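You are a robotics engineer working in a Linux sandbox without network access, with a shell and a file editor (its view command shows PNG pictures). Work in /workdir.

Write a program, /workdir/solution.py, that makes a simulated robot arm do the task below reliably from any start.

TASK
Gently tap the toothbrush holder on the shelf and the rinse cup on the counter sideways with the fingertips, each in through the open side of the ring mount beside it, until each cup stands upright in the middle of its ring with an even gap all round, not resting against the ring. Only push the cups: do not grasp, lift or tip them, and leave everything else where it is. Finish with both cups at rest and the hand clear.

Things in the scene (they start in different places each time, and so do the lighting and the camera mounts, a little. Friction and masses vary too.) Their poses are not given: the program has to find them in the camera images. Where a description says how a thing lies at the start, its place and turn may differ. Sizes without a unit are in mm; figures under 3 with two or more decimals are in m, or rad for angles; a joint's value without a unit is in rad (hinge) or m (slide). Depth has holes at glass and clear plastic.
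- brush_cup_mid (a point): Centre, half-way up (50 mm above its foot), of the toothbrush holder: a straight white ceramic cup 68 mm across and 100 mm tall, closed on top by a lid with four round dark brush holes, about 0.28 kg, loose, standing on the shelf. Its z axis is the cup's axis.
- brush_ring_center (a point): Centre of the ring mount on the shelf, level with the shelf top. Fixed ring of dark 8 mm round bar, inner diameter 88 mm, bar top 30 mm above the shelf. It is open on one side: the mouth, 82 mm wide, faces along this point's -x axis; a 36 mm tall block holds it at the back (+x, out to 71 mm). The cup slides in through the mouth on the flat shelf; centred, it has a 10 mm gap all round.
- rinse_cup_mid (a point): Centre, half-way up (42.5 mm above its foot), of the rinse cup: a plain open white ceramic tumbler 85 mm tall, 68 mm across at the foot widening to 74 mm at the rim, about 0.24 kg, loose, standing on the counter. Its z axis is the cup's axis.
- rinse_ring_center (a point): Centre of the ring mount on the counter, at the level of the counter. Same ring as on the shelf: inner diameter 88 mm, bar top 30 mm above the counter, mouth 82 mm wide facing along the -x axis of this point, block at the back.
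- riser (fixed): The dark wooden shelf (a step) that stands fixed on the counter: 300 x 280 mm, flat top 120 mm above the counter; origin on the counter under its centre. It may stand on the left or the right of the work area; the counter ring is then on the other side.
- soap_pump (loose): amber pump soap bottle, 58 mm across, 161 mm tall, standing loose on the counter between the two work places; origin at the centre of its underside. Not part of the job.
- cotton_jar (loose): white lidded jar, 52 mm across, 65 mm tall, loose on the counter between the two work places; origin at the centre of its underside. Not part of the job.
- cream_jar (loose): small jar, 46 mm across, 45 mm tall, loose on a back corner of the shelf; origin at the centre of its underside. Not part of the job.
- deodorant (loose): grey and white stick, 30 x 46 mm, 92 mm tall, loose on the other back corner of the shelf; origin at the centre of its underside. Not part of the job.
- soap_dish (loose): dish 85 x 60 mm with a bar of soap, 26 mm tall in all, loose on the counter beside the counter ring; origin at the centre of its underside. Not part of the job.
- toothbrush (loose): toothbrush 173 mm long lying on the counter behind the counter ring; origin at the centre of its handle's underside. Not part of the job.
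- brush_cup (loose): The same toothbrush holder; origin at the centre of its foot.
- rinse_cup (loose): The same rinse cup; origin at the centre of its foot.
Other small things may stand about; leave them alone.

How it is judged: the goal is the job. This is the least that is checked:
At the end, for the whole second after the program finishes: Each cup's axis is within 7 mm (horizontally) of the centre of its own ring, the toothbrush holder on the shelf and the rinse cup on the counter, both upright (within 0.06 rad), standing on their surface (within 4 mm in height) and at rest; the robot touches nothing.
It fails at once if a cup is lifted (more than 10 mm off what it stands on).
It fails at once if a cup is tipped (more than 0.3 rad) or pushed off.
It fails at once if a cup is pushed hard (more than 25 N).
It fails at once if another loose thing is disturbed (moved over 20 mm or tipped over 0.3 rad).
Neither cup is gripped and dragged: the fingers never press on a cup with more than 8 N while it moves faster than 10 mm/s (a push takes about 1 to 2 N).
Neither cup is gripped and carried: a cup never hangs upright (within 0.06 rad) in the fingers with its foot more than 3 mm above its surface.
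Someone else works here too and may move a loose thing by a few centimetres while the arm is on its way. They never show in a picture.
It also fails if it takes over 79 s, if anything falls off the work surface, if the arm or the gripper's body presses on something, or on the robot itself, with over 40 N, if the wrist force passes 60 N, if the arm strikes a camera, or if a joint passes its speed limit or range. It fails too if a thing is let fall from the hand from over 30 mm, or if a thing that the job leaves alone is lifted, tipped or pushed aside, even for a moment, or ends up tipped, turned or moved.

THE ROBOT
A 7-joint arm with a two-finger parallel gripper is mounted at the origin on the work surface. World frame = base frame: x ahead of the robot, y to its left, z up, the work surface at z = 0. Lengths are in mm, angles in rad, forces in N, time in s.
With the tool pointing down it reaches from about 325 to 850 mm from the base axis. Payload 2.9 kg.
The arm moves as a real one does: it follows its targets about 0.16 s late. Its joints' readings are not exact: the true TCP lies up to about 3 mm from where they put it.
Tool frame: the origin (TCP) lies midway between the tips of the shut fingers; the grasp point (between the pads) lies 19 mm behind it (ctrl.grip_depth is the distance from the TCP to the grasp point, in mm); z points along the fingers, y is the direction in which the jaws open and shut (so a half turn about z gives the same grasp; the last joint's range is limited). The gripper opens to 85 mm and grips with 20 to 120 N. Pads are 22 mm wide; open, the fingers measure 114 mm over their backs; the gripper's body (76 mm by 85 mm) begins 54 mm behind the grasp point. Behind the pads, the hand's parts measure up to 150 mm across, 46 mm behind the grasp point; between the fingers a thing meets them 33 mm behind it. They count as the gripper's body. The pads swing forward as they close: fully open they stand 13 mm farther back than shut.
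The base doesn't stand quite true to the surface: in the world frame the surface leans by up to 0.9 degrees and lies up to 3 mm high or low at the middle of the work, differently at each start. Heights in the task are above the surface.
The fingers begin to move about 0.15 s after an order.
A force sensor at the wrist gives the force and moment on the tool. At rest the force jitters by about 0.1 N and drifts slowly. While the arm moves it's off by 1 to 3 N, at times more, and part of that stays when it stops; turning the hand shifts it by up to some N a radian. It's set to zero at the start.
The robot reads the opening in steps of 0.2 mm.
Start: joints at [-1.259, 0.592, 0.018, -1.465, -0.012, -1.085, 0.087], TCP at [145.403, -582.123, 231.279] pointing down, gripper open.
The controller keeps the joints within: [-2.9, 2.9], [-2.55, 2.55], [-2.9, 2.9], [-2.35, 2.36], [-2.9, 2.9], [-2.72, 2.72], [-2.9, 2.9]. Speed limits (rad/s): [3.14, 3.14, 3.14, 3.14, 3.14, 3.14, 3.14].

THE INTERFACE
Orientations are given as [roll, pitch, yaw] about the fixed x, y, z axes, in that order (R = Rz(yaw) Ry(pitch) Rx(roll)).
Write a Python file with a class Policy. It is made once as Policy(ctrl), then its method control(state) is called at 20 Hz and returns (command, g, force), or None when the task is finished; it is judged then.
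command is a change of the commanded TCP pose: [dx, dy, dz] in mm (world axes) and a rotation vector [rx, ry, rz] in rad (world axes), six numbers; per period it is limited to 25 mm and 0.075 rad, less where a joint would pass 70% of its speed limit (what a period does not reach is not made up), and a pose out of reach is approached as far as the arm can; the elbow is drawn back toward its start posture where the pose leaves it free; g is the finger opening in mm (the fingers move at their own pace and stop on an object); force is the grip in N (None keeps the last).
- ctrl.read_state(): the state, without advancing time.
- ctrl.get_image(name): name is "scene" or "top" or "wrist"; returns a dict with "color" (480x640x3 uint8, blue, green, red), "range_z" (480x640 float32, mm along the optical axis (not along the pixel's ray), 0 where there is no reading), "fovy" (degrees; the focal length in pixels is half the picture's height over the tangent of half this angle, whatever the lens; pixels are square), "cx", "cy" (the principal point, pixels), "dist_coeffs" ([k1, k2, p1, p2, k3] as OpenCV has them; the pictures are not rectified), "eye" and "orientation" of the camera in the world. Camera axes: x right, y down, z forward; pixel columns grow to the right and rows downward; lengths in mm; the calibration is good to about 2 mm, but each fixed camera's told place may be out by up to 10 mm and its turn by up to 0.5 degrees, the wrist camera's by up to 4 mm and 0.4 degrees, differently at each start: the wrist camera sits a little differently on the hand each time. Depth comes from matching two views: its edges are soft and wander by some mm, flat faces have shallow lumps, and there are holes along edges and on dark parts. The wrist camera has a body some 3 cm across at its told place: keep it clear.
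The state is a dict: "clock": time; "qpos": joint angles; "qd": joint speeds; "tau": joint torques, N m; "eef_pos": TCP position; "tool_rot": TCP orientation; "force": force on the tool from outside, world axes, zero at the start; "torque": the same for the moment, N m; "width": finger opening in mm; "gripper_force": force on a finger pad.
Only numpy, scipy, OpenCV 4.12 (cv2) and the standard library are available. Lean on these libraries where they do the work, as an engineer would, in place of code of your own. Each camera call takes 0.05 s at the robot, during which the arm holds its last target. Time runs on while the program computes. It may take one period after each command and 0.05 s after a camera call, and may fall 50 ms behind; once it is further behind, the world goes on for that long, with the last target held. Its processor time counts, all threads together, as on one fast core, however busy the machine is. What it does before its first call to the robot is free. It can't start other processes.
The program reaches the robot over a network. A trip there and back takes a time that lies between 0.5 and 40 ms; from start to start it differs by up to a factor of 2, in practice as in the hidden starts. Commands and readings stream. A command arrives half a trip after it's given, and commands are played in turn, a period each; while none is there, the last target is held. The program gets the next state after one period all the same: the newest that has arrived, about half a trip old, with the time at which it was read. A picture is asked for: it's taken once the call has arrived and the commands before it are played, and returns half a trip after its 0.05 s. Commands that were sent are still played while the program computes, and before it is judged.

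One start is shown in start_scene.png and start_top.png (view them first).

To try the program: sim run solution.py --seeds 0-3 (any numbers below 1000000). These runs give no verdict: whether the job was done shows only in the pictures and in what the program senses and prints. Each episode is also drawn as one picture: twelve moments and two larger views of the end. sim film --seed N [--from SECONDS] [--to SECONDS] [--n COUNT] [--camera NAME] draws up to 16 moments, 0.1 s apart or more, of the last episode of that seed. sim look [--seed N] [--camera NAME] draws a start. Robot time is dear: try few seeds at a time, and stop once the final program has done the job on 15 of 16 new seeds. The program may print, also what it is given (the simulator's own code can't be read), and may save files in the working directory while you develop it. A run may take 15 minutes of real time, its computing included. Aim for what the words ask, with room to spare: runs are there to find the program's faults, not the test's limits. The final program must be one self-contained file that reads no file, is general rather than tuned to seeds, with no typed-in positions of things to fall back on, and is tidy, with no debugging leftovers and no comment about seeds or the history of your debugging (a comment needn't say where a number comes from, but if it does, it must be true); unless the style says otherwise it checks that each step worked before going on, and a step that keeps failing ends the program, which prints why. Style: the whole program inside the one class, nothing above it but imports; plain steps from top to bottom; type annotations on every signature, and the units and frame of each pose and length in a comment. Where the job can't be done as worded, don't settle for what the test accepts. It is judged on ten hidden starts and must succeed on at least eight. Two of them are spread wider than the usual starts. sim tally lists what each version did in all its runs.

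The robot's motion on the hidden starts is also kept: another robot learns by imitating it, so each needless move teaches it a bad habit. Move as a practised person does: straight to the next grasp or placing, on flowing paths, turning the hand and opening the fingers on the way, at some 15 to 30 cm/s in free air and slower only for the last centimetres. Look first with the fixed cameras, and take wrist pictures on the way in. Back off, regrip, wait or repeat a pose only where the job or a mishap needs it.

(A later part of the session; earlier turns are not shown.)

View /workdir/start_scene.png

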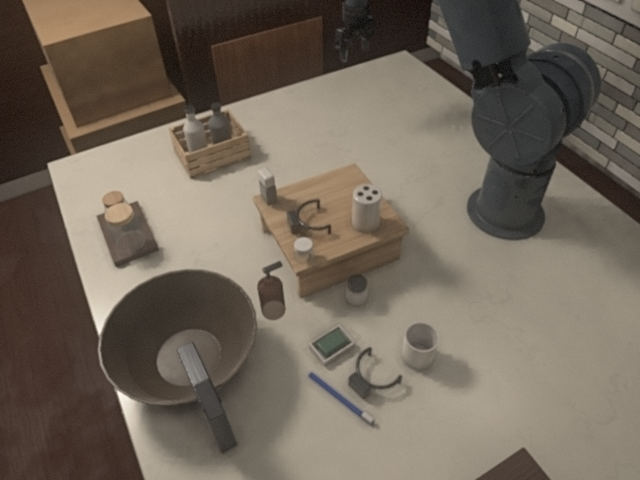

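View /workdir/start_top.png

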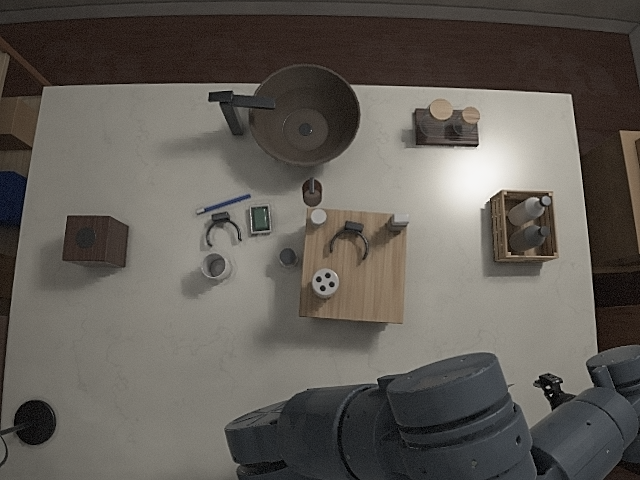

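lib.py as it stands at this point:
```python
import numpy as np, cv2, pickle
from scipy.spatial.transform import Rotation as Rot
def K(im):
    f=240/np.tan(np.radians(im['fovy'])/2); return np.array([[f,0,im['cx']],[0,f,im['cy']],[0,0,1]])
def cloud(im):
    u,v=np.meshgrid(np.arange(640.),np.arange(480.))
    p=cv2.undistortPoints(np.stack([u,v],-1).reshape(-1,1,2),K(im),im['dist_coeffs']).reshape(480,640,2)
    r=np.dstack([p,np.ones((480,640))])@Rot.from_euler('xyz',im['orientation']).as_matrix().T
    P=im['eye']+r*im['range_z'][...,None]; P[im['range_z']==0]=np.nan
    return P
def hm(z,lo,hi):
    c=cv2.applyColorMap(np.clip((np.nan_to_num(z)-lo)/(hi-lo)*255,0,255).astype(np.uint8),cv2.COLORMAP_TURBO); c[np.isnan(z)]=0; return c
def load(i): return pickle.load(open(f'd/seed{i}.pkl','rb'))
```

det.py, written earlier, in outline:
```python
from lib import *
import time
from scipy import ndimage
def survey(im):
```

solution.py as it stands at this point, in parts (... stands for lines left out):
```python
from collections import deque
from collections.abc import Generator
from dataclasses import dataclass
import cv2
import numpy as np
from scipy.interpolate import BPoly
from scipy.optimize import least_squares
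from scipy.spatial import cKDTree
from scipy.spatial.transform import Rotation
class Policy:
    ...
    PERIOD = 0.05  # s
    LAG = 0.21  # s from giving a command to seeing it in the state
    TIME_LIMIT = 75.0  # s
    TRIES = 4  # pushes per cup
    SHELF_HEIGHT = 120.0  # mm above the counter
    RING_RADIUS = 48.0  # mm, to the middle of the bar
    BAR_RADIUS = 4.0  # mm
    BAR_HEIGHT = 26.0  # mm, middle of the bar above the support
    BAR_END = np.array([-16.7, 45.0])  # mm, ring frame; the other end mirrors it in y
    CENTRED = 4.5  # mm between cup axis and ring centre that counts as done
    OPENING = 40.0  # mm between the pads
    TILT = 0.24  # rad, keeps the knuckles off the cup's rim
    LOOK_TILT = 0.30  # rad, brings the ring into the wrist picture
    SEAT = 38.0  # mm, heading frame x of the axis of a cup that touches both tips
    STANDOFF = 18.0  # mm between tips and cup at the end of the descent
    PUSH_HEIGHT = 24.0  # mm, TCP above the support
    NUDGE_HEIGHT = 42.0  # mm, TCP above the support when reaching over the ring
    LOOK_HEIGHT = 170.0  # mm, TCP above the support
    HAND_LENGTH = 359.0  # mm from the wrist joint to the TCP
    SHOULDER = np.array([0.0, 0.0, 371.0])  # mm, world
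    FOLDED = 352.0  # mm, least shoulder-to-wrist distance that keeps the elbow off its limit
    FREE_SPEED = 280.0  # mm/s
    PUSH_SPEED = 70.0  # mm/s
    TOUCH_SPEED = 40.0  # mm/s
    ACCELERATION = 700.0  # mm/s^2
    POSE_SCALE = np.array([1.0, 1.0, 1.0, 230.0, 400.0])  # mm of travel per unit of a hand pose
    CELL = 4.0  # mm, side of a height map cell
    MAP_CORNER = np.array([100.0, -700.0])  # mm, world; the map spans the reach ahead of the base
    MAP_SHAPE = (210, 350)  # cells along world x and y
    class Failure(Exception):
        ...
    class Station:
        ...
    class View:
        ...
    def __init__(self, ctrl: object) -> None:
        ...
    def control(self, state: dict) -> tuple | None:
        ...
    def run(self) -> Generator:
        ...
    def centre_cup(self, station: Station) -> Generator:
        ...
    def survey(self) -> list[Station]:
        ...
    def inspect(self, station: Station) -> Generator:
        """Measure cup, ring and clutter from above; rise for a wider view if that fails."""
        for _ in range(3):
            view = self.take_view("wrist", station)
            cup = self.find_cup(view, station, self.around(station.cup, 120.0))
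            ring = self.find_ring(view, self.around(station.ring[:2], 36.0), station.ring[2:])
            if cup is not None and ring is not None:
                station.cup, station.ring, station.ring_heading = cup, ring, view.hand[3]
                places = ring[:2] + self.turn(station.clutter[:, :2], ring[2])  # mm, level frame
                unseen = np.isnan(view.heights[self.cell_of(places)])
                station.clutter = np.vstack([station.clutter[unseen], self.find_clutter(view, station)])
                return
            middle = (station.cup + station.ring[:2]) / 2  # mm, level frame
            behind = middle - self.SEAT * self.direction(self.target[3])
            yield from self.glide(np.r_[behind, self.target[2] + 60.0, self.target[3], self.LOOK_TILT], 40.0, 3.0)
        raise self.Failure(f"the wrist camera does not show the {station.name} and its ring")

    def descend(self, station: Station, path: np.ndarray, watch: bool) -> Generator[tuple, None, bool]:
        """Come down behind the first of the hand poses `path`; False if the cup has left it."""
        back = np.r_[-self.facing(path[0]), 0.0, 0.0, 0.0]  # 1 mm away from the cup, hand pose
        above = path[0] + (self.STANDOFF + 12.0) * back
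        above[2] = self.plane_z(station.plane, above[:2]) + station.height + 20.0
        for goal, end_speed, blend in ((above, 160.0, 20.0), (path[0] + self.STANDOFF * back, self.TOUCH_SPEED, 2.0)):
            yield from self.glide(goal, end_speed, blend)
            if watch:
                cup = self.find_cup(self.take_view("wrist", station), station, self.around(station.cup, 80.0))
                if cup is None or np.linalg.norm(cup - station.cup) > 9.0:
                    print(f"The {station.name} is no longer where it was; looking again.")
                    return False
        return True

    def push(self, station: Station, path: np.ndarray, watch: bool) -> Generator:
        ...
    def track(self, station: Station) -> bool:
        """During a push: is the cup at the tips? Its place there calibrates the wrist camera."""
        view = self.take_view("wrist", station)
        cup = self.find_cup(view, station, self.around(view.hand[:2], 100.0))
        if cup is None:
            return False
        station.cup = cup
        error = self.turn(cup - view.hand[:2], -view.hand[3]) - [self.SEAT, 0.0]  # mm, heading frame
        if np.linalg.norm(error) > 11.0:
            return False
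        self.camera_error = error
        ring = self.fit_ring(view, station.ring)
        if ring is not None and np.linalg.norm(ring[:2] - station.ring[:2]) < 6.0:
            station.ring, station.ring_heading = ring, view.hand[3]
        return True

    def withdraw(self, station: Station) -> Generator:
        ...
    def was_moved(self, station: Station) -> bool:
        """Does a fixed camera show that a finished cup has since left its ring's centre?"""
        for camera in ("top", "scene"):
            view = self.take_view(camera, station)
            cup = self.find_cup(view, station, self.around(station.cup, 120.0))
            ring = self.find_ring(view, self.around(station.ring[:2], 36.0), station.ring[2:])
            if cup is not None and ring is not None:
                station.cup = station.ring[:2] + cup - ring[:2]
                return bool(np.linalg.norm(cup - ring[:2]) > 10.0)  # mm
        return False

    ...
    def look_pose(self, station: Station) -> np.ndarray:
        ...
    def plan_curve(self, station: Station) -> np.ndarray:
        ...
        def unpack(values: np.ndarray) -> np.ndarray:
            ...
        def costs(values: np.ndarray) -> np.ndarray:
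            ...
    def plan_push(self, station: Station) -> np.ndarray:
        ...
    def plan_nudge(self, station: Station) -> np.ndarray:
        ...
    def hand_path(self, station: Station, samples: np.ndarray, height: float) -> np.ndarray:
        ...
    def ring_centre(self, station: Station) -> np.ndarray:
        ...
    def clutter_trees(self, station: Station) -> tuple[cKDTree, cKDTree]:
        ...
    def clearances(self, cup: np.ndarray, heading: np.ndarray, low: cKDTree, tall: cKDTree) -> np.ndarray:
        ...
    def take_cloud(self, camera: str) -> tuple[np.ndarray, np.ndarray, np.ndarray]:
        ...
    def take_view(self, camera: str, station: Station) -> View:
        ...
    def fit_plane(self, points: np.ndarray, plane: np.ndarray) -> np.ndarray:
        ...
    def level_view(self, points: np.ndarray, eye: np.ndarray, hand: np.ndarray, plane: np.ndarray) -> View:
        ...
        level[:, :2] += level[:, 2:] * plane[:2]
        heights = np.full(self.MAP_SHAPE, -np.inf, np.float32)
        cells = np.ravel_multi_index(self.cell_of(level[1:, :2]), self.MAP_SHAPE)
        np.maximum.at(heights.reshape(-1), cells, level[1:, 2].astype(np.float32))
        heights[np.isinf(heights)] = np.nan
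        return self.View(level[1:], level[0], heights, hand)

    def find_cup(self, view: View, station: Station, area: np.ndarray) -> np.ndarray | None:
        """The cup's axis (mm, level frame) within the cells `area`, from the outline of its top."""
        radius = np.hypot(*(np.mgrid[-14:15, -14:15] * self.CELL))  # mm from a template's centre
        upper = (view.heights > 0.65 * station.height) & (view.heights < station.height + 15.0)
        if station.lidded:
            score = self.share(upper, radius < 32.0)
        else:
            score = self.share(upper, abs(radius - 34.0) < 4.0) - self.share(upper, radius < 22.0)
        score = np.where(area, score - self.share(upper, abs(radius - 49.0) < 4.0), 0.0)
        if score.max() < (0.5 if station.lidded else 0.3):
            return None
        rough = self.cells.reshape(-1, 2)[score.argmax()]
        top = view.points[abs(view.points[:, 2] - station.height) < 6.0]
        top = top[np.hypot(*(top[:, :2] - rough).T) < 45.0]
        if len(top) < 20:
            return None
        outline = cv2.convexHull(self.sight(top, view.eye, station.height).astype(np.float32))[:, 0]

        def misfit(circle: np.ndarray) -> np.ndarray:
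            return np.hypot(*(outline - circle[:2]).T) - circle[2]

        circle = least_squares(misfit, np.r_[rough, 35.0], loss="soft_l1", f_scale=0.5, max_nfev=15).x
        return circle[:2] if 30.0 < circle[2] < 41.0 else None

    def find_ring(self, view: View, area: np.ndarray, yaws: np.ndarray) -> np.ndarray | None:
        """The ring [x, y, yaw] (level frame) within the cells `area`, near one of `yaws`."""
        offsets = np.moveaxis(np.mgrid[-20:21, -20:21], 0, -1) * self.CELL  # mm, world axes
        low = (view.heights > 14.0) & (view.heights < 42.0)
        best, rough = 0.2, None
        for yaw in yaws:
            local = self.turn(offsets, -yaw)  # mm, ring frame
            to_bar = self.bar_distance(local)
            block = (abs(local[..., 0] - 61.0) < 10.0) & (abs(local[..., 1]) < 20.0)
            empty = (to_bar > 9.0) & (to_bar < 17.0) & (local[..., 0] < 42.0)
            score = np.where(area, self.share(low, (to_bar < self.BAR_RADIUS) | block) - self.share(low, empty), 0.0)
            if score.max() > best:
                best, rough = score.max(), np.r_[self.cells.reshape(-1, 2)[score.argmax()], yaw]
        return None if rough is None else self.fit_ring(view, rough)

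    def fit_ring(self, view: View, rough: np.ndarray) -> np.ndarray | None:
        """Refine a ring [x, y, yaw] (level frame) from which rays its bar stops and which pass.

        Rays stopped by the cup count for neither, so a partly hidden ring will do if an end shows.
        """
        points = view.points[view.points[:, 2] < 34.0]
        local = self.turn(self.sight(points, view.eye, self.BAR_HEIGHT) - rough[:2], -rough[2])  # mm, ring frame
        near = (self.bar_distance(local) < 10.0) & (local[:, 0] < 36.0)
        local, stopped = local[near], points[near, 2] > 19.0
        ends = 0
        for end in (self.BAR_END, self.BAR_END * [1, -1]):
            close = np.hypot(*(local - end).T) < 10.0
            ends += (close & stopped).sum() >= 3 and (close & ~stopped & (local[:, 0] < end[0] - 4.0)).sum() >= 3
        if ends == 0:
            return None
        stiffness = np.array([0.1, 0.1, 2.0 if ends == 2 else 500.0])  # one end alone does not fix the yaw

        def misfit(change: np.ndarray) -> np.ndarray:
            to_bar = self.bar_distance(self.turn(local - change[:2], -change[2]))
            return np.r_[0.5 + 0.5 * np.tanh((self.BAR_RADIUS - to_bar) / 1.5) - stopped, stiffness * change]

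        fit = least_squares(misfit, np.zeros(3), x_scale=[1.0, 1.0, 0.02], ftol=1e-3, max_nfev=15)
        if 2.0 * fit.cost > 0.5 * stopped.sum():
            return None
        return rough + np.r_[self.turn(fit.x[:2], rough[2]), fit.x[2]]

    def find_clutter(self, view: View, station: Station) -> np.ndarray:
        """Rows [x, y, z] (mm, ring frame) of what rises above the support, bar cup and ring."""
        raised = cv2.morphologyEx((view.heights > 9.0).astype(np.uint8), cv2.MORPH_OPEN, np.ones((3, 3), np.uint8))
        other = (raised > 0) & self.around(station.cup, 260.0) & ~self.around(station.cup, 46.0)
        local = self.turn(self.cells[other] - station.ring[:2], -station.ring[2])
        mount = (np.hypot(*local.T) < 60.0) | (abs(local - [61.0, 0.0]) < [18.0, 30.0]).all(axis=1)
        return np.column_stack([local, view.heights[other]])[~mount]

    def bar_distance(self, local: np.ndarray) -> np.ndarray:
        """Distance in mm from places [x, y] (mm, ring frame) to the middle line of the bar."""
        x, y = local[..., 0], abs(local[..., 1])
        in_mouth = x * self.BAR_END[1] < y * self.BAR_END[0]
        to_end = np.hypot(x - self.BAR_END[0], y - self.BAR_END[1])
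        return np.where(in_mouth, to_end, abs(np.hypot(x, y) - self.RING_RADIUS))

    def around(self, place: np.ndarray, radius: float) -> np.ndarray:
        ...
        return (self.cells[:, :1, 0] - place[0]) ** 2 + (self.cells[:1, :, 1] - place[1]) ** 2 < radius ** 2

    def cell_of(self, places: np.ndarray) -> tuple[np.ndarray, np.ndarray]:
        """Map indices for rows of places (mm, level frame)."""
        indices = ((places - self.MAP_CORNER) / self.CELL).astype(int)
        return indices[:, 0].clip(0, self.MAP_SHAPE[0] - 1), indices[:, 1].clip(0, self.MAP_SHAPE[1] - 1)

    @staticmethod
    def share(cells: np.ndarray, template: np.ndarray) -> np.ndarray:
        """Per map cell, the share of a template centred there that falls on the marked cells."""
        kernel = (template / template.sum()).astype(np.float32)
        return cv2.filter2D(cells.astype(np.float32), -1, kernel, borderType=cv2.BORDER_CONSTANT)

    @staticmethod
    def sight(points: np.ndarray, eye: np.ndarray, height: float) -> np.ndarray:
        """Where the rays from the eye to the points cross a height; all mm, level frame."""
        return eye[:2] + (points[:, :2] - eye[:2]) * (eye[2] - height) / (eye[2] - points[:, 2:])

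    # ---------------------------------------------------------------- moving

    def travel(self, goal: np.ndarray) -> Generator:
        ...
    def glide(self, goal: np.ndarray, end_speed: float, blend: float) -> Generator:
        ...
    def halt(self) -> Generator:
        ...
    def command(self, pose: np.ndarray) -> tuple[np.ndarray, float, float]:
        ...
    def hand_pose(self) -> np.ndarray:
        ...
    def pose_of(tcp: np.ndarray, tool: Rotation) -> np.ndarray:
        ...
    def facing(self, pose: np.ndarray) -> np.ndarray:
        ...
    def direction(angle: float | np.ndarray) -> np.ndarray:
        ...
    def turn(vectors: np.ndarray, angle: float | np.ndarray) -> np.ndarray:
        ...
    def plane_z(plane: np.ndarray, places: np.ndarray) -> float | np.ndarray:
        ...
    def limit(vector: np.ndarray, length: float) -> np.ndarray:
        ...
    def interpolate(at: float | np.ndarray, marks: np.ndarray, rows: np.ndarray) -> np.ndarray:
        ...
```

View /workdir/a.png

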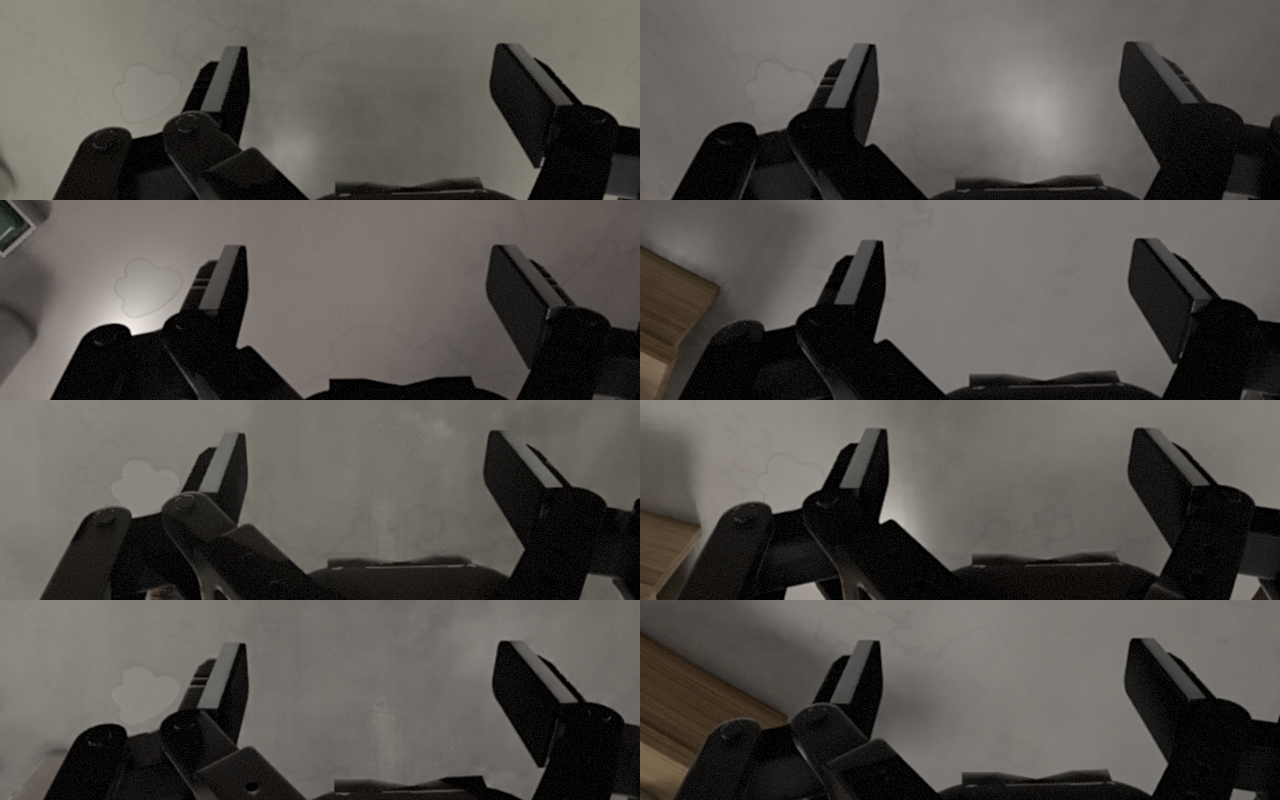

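```bash
cd /workdir; cat > t.py <<'E'
from lib import *
from solution import Policy
import det
np.set_printoptions(precision=1,suppress=True,linewidth=200)
for i in range(12):
    d=load(i)
    class C:
        def read_state(c): return d['st']
        def get_image(c,n): return d[n]
    p=Policy(C()); o,c,hs=det.survey(d['top'])
    for n,l,h in(('brush',1,100),('rinse',0,85)):
        s=p.Station(n,l,h,c+[0,0,120*l],o[n]['cup']); v=p.take_view('top',s)
        z=v.points[np.hypot(*(v.points[:,:2]-s.cup).T)<45,2]
        zr=v.points[abs(np.hypot(*(v.points[:,:2]-o[n]['ring']).T)-48)<2,2]
        print(i,n,s.cup,p.find_cup(v,s,p.around(s.cup,100)),np.percentile(z,[70,80,90,99]),p.find_ring(v,p.around(s.cup,280),np.radians(np.arange(-180,180,10))),np.percentile(zr,[50,70,90]))
E
python3 t.py
```

```text
0 brush [414. 194.] [412.3 190.6] [ 99.4 100.5 102.  104.6] [528.6 177.1  -0.2] [18.1 24.  27.8]
0 rinse [ 482. -162.] None [37.4 51.7 61.9 72.7] [ 585.9 -143.4    0.1] [18.3 23.  28. ]
1 brush [ 634. -274.] [ 630.8 -272. ] [ 97.5  98.8 100.2 103. ] [ 653.3 -162.9    0.3] [14.3 23.4 29.9]
1 rinse [390. 342.] None [52.5 63.2 70.6 77.3] None [14.2 19.7 24.6]
2 brush [534. 326.] [534.6 327.2] [ 98.5 100.1 101.3 104.1] [636.  285.8  -0.1] [ 9.5 22.2 30.5]
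2 rinse [ 462. -242.] None [39.1 52.8 63.8 73.6] [ 535.7 -300.7   -0.8] [22.5 25.4 32.3]
3 brush [ 458. -206.] [ 456.3 -204.1] [ 98.6  99.7 101.1 104. ] [ 551.7 -257.7   -0.3] [13.2 23.  26.7]
3 rinse [502. 182.] None [41.6 56.6 65.8 74. ] None [16.9 21.6 27. ]
4 brush [466. 262.] [462.2 257.5] [ 98.6 100.  101.5 104.3] [597.8 293.9  -0.5] [ 5.4 18.6 24.7]
4 rinse [ 570. -258.] None [46.9 60.3 69.1 77.5] None [18.7 22.5 30.2]
5 brush [ 498. -110.] [ 494.5 -110. ] [ 99.6 100.7 102.2 104.6] [ 570.2 -128.2    0. ] [23.6 26.3 32.4]
5 rinse [542. 318.] None [49.9 62.2 68.9 77.3] None [15.5 20.8 26. ]
6 brush [442. 266.] [440.2 263. ] [ 98.8 100.2 101.4 104. ] [523.8 147.   -0.7] [18.9 22.8 30.3]
6 rinse [ 370. -222.] None [37.5 50.1 62.9 72.2] None [19.  23.  28.9]
7 brush [ 382. -278.] [ 382.3 -272.1] [100.  100.9 101.9 104.2] [ 489.5 -266.8   -0.5] [18.7 24.8 31.7]
7 rinse [402. 306.] None [47.4 61.5 70.  78.1] [497.3 330.7   0.4] [20.2 23.8 32.6]
8 brush [470. 314.] [466.3 310.3] [ 98.6 100.  101.5 103.7] [591.4 251.9  -0.1] [15.8 23.1 28.3]
8 rinse [ 538. -298.] None [48.8 61.1 69.1 77.5] None [12.3 20.6 26.2]
9 brush [ 602. -182.] [ 599.5 -183.1] [ 99.5 100.8 102.3 104.4] None [17.5 22.5 33.1]
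9 rinse [590. 206.] None [49.5 60.  69.2 76.2] None [19.1 23.  33.4]
10 brush [414.  82.] None [ 99.4 100.6 101.8 104.2] [546.7 171.5   0.1] [11.5 22.5 27.1]
10 rinse [ 630. -258.] None [46.2 58.8 67.7 76. ] None [16.6 22.8 28.1]
11 brush [462. 178.] None [ 99.  100.1 101.4 104.4] [604.2 170.4  -0.3] [13.7 22.3 30.5]
11 rinse [ 422. -210.] None [36.5 48.8 61.6 73.3] None [17.2 23.  30.6]
```

```bash
cd /workdir; cat > ed.py <<'E'
def ed(*pairs):
    s=open('solution.py').read()
    for a,b in pairs:
        assert s.count(a)==1,(s.count(a),a); s=s.replace(a,b)
    open('solution.py','w').write(s); open('dbg.py','w').write(s+open('hook.txt').read())
def between(a,b):
    s=open('solution.py').read(); return s[s.index(a):s.index(b,s.index(a))]
E
cat > e1.py <<'E'
from ed import *
ed((between('    def find_cup(','    def fit_ring('),'''    def find_cup(self, view: View, station: Station, area: np.ndarray) -> np.ndarray | None:
        """The cup's axis (mm, level frame), to the nearest cell, within the cells `area`."""
        radius = np.hypot(*(np.mgrid[-14:15, -14:15] * self.CELL))  # mm from the template's centre
        upper = (view.heights > 0.6 * station.height) & (view.heights < station.height + 15.0)
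        body = radius < 32.0 if station.lidded else abs(radius - 34.0) < 4.0
        empty = (abs(radius - 49.0) < 4.0) | ((radius < 22.0) & ~body)
        score, place = self.match(upper, body, empty, area)
        return place if score > (0.55 if station.lidded else 0.35) else None

    def measure_cup(self, view: View, station: Station, area: np.ndarray) -> np.ndarray | None:
        """The cup's axis (mm, level frame) in a close view, from the outline of its top."""
        rough = self.find_cup(view, station, area)
        if rough is None:
            return None
        top = view.points[abs(view.points[:, 2] - station.height) < 6.0]
        top = top[np.hypot(*(top[:, :2] - rough).T) < 45.0]
        if len(top) < 20:
            return None
        outline = cv2.convexHull((self.sight(top, view.eye, station.height) - rough).astype(np.float32))[:, 0]

        def misfit(change: np.ndarray) -> np.ndarray:
            return np.hypot(*(outline - change[:2]).T) - 35.0 - change[2]

        change = least_squares(misfit, np.zeros(3), loss="soft_l1", f_scale=0.5, ftol=1e-3).x  # [x, y, radius] mm
        return rough + change[:2] if abs(change[2]) < 5.0 else None

    def find_ring(self, view: View, area: np.ndarray, yaws: np.ndarray) -> np.ndarray | None:
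        """The ring [x, y, yaw] (level frame), to the nearest of the cells `area` and of `yaws`."""
        offsets = np.moveaxis(np.mgrid[-18:19, -18:19], 0, -1) * self.CELL  # mm, world axes
        low = (view.heights > 12.0) & (view.heights < 45.0)
        best, ring = 0.2, None
        for yaw in yaws:
            local = self.turn(offsets, -yaw)  # mm, ring frame
            to_bar = self.bar_distance(local)
            block = (abs(local[..., 0] - 61.0) < 10.0) & (abs(local[..., 1]) < 22.0)
            empty = (to_bar > 9.0) & (to_bar < 17.0) & (local[..., 0] < 42.0)
            score, place = self.match(low, (to_bar < self.BAR_RADIUS) | block, empty, area)
            if score > best:
                best, ring = score, np.r_[place, yaw]
        return ring

'''),
(between('    @staticmethod\n    def share','    @staticmethod\n    def sight'),'''    def match(self, marked: np.ndarray, body: np.ndarray, empty: np.ndarray,
              area: np.ndarray) -> tuple[float, np.ndarray]:
        """Score (1 at best) and place (mm, level frame) of a template's best fit within `area`.

        The template wants marked map cells under its `body` and none under its `empty` part.
        """
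        column, row, width, height = cv2.boundingRect(area.astype(np.uint8))
        margin = len(body) // 2
        window = np.s_[max(row - margin, 0):row + height + margin, max(column - margin, 0):column + width + margin]
        kernel = (body / body.sum() - empty / empty.sum()).astype(np.float32)
        scores = cv2.filter2D(marked[window].astype(np.float32), -1, kernel, borderType=cv2.BORDER_CONSTANT)
        scores *= area[window]
        return float(scores.max()), self.cells[window].reshape(-1, 2)[scores.argmax()]

'''),
('''            cup = self.find_cup(view, station, self.around(station.cup, 120.0))
            ring = self.find_ring(view, self.around(station.ring[:2], 36.0), station.ring[2:])
            if cup is not None and ring is not None:
                station.cup, station.ring, station''','''            cup = self.measure_cup(view, station, self.around(station.cup, 120.0))
            yaws = station.ring[2] + np.radians(np.arange(-21.0, 22.0, 7.0))
            ring = self.find_ring(view, self.around(station.ring[:2], 40.0), yaws)
            if ring is not None:
                ring = self.fit_ring(view, ring)
            if cup is not None and ring is not None:
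                station.cup, station.ring, station'''),
('self.find_cup(self.take_view(','self.measure_cup(self.take_view('),
('self.find_cup(view, station, self.around(view.hand','self.measure_cup(view, station, self.around(view.hand'),
(between('        raised = cv2.morphologyEx','    def bar_distance'),'''        local = self.turn(self.cells - station.ring[:2], -station.ring[2])  # mm, ring frame
        block = (abs(local[..., 0] - 61.0) < 18.0) & (abs(local[..., 1]) < 30.0)
        own = block | self.around(station.ring[:2], 58.0) | self.around(station.cup, 44.0)
        raised = (view.heights > 9.0) & self.around(station.cup, 260.0) & ~own
        solid = cv2.morphologyEx(raised.astype(np.uint8), cv2.MORPH_OPEN, np.ones((3, 3), np.uint8)) > 0
        return np.column_stack([local[solid], view.heights[solid]])

'''),
('ring[:2]) > 10.0)  # mm','ring[:2]) > 12.0)  # mm'),
)
E
python3 e1.py; OMP_NUM_THREADS=1 python3 off.py
```

View /workdir/a.png

```text
0 2 0.25 tooth [-117.    -4.4] [ 4. -0.] slant 1 off 0 post 45.0 wrist 365 55.0
0 2 0.25 rinse [-104.  -16.] [18.4  0.5] slant 4 off 3 post 44.9 wrist 405 36.0
1 2 0.21 tooth [-55.7 -94.6] [90.1  1.9] slant 31 off 9 post 44.6 wrist 801 69.0
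1 2 0.21 rinse [-105.7  -22.7] [20.2  0.3] slant 10 off 2 post 44.9 wrist 405 56.0
2 2 0.23 tooth [-100.8   18.8] [-17.3  -0.2] slant 8 off 2 post 44.7 wrist 581 71.0
2 2 0.23 rinse [-99.4   0.2] [-0.9  0.1] slant 1 off 1 post 45.0 wrist 384 66.0
3 2 0.24 tooth [-108.   16.] [-19.   -0.5] slant 3 off 3 post 44.9 wrist 387 77.0
3 2 0.24 rinse [-100.   20.] [-18.5  -0.3] slant 9 off 2 post 44.8 wrist 433 63.0
4 2 0.21 tooth [ -94.3 -100.6] [67.6  1.5] slant 22 off 7 post 44.4 wrist 412 63.0
4 2 0.21 rinse [-88. -24.] [24.7  0.5] slant 15 off 3 post 44.8 wrist 544 53.0
5 2 0.23 tooth [-80.  20.] [-24.   -0.4] slant 16 off 4 post 45.0 wrist 388 61.0
5 2 0.23 rinse [-102.6    6.3] [-6.3 -0. ] slant 3 off 1 post 45.0 wrist 541 48.0
6 2 0.22 tooth [-139.4   29.2] [-19.3  -0.4] slant 7 off 2 post 44.8 wrist 543 81.0
6 2 0.22 rinse [-116.   24.] [17.6  0.7] slant 22 off 13 post 43.7 wrist 351 52.0
7 2 0.23 tooth [-91.5 -57.5] [50.   0.9] slant 22 off 6 post 44.7 wrist 425 58.0
7 2 0.23 rinse [-96.    5.2] [-5.5 -0. ] slant 2 off 1 post 45.0 wrist 379 45.0
8 2 0.20 tooth [-128.   56.] [-36.2  -0.7] slant 12 off 4 post 44.4 wrist 541 60.0
8 2 0.20 rinse [-100.   12.] [-10.4  -0.3] slant 6 off 2 post 44.8 wrist 484 48.0
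9 2 0.21 tooth [-93.3  36.6] [-34.4  -0.6] slant 16 off 4 post 44.7 wrist 579 73.0
9 2 0.21 rinse [-94.4 -19.4] [19.7  0.2] slant 9 off 2 post 44.8 wrist 508 67.0
10 2 0.22 tooth [-132.  -92.] [51.4  1.3] slant 15 off 5 post 44.6 wrist 349 49.0
10 2 0.22 rinse [-94.8 -19.7] [19.8  0.2] slant 9 off 2 post 44.8 wrist 673 54.0
11 2 0.21 tooth [-132.9  -44.1] [29.3  0.7] slant 10 off 3 post 44.7 wrist 378 67.0
11 2 0.21 rinse [-102.2   -1. ] [ 2.1 -0.1] slant 1 off 1 post 44.9 wrist 359 52.0
12 2 0.24 tooth [-107.7    3.4] [-35.9  -0.7] slant 15 off 10 post 44.5 wrist 352 55.0
12 2 0.24 rinse [-89.9 -19.9] [20.8  0.2] slant 11 off 3 post 44.8 wrist 425 52.0
13 2 0.23 tooth [-86.8 -18.8] [20.6  0.3] slant 12 off 3 post 44.9 wrist 403 58.0
13 2 0.23 rinse [-116.9   17.1] [-15.1  -0.3] slant 4 off 2 post 45.0 wrist 508 52.0
14 2 0.23 tooth [-80.6 -12.3] [14.3  0.2] slant 9 off 2 post 45.0 wrist 410 64.0
14 2 0.23 rinse [-104.3   30.6] [-27.   -0.4] slant 13 off 3 post 44.9 wrist 468 43.0
15 2 0.20 tooth [-119.8  -80.4] [52.7  1.3] slant 16 off 5 post 44.6 wrist 488 58.0
15 2 0.20 rinse [-113.8    3.1] [-3.2  0.1] slant 1 off 0 post 45.0 wrist 377 53.0
16 2 0.21 tooth [-90.6  53.1] [-47.1  -0.8] slant 21 off 6 post 44.8 wrist 462 53.0
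16 2 0.21 rinse [-115.2   -0.6] [1.2 0.1] slant 1 off 1 post 44.9 wrist 363 60.0
17 2 0.22 tooth [-81.  -46.5] [48.   0.8] slant 24 off 7 post 44.8 wrist 452 78.0
17 2 0.22 rinse [-97.5 -23.4] [22.4  0.3] slant 10 off 3 post 44.7 wrist 572 53.0
18 2 0.23 tooth [-100.   -8.] [7.6 0. ] slant 3 off 1 post 44.9 wrist 378 66.0
18 2 0.23 rinse [-98.7   7. ] [-3.5 -0.2] slant 5 off 2 post 44.9 wrist 414 16.0
19 2 0.20 tooth [-80.4  18.3] [-21.8  -0.2] slant 13 off 3 post 44.9 wrist 438 52.0
19 2 0.20 rinse [-105.7   -1. ] [2.2 0.1] slant 1 off 1 post 45.1 wrist 388 54.0
20 2 0.19 tooth [-101.5  -36.9] [32.6  0.7] slant 15 off 4 post 44.6 wrist 450 67.0
20 2 0.19 rinse [-124.6  -15.8] [-10.7  -0.2] slant 19 off 10 post 44.5 wrist 353 10.0
21 2 0.21 tooth [-100.   104.8] [-66.3  -1.5] slant 21 off 7 post 44.4 wrist 462 59.0
21 2 0.21 rinse [-115.9   25.9] [-20.3  -0.4] slant 7 off 2 post 44.7 wrist 460 45.0
22 2 0.20 tooth [-120.   -87.8] [56.5  1.3] slant 15 off 6 post 44.6 wrist 726 64.0
22 2 0.20 rinse [-121.3    5.8] [-5.1  0. ] slant 2 off 1 post 45.1 wrist 370 31.0
23 2 0.22 tooth [-83.6  48.7] [-47.9  -0.8] slant 23 off 6 post 44.8 wrist 676 64.0
23 2 0.22 rinse [-101.5    9.9] [-41.1  -1.3] slant 14 off 11 post 44.5 wrist 352 36.0
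24 2 0.23 tooth [-84.   4.] [-3.2 -0.2] slant 4 off 2 post 44.9 wrist 487 61.0
24 2 0.23 rinse [-104.    0.] [-1.2  0.1] slant 1 off 1 post 44.9 wrist 480 44.0
25 2 0.21 tooth [-118.6   33.5] [-25.2  -0.6] slant 10 off 3 post 44.6 wrist 657 68.0
25 2 0.21 rinse [-91.8  -7. ] [ 7.9 -0. ] slant 4 off 1 post 45.0 wrist 547 57.0
26 2 0.22 tooth [-104.5   51.1] [-40.9  -0.8] slant 16 off 5 post 44.4 wrist 512 71.0
26 2 0.22 rinse [-96.  -4.] [ 4.7 -0.1] slant 2 off 1 post 45.0 wrist 367 53.0
27 2 0.22 tooth [-130.9   20.5] [-17.9  -0.5] slant 2 off 2 post 44.7 wrist 399 63.0
27 2 0.22 rinse [-108.2   11.4] [-7.4 -0.2] slant 7 off 2 post 45.0 wrist 638 41.0
28 2 0.21 tooth [-92.  24.] [-24.4  -0.5] slant 14 off 3 post 44.8 wrist 455 66.0
28 2 0.21 rinse [-105.5    5. ] [-5.2  0. ] slant 2 off 1 post 45.0 wrist 576 39.0
29 2 0.23 tooth [-75.9   2.1] [-15.5  -0.5] slant 10 off 7 post 44.9 wrist 356 69.0
29 2 0.23 rinse [-104.6  -30. ] [26.5  0.4] slant 13 off 3 post 44.9 wrist 434 58.0
30 2 0.22 tooth [-100.   20.] [-18.5  -0.3] slant 9 off 2 post 44.8 wrist 417 59.0
30 2 0.22 rinse [-91.3  -1.9] [-31.4  -2.9] slant 20 off 13 post 44.1 wrist 351 24.0
31 2 0.22 tooth [-123.7   58.4] [-39.   -0.8] slant 13 off 4 post 44.4 wrist 415 72.0
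31 2 0.22 rinse [-109.   -39.7] [32.3  0.7] slant 14 off 4 post 44.5 wrist 403 40.0
```

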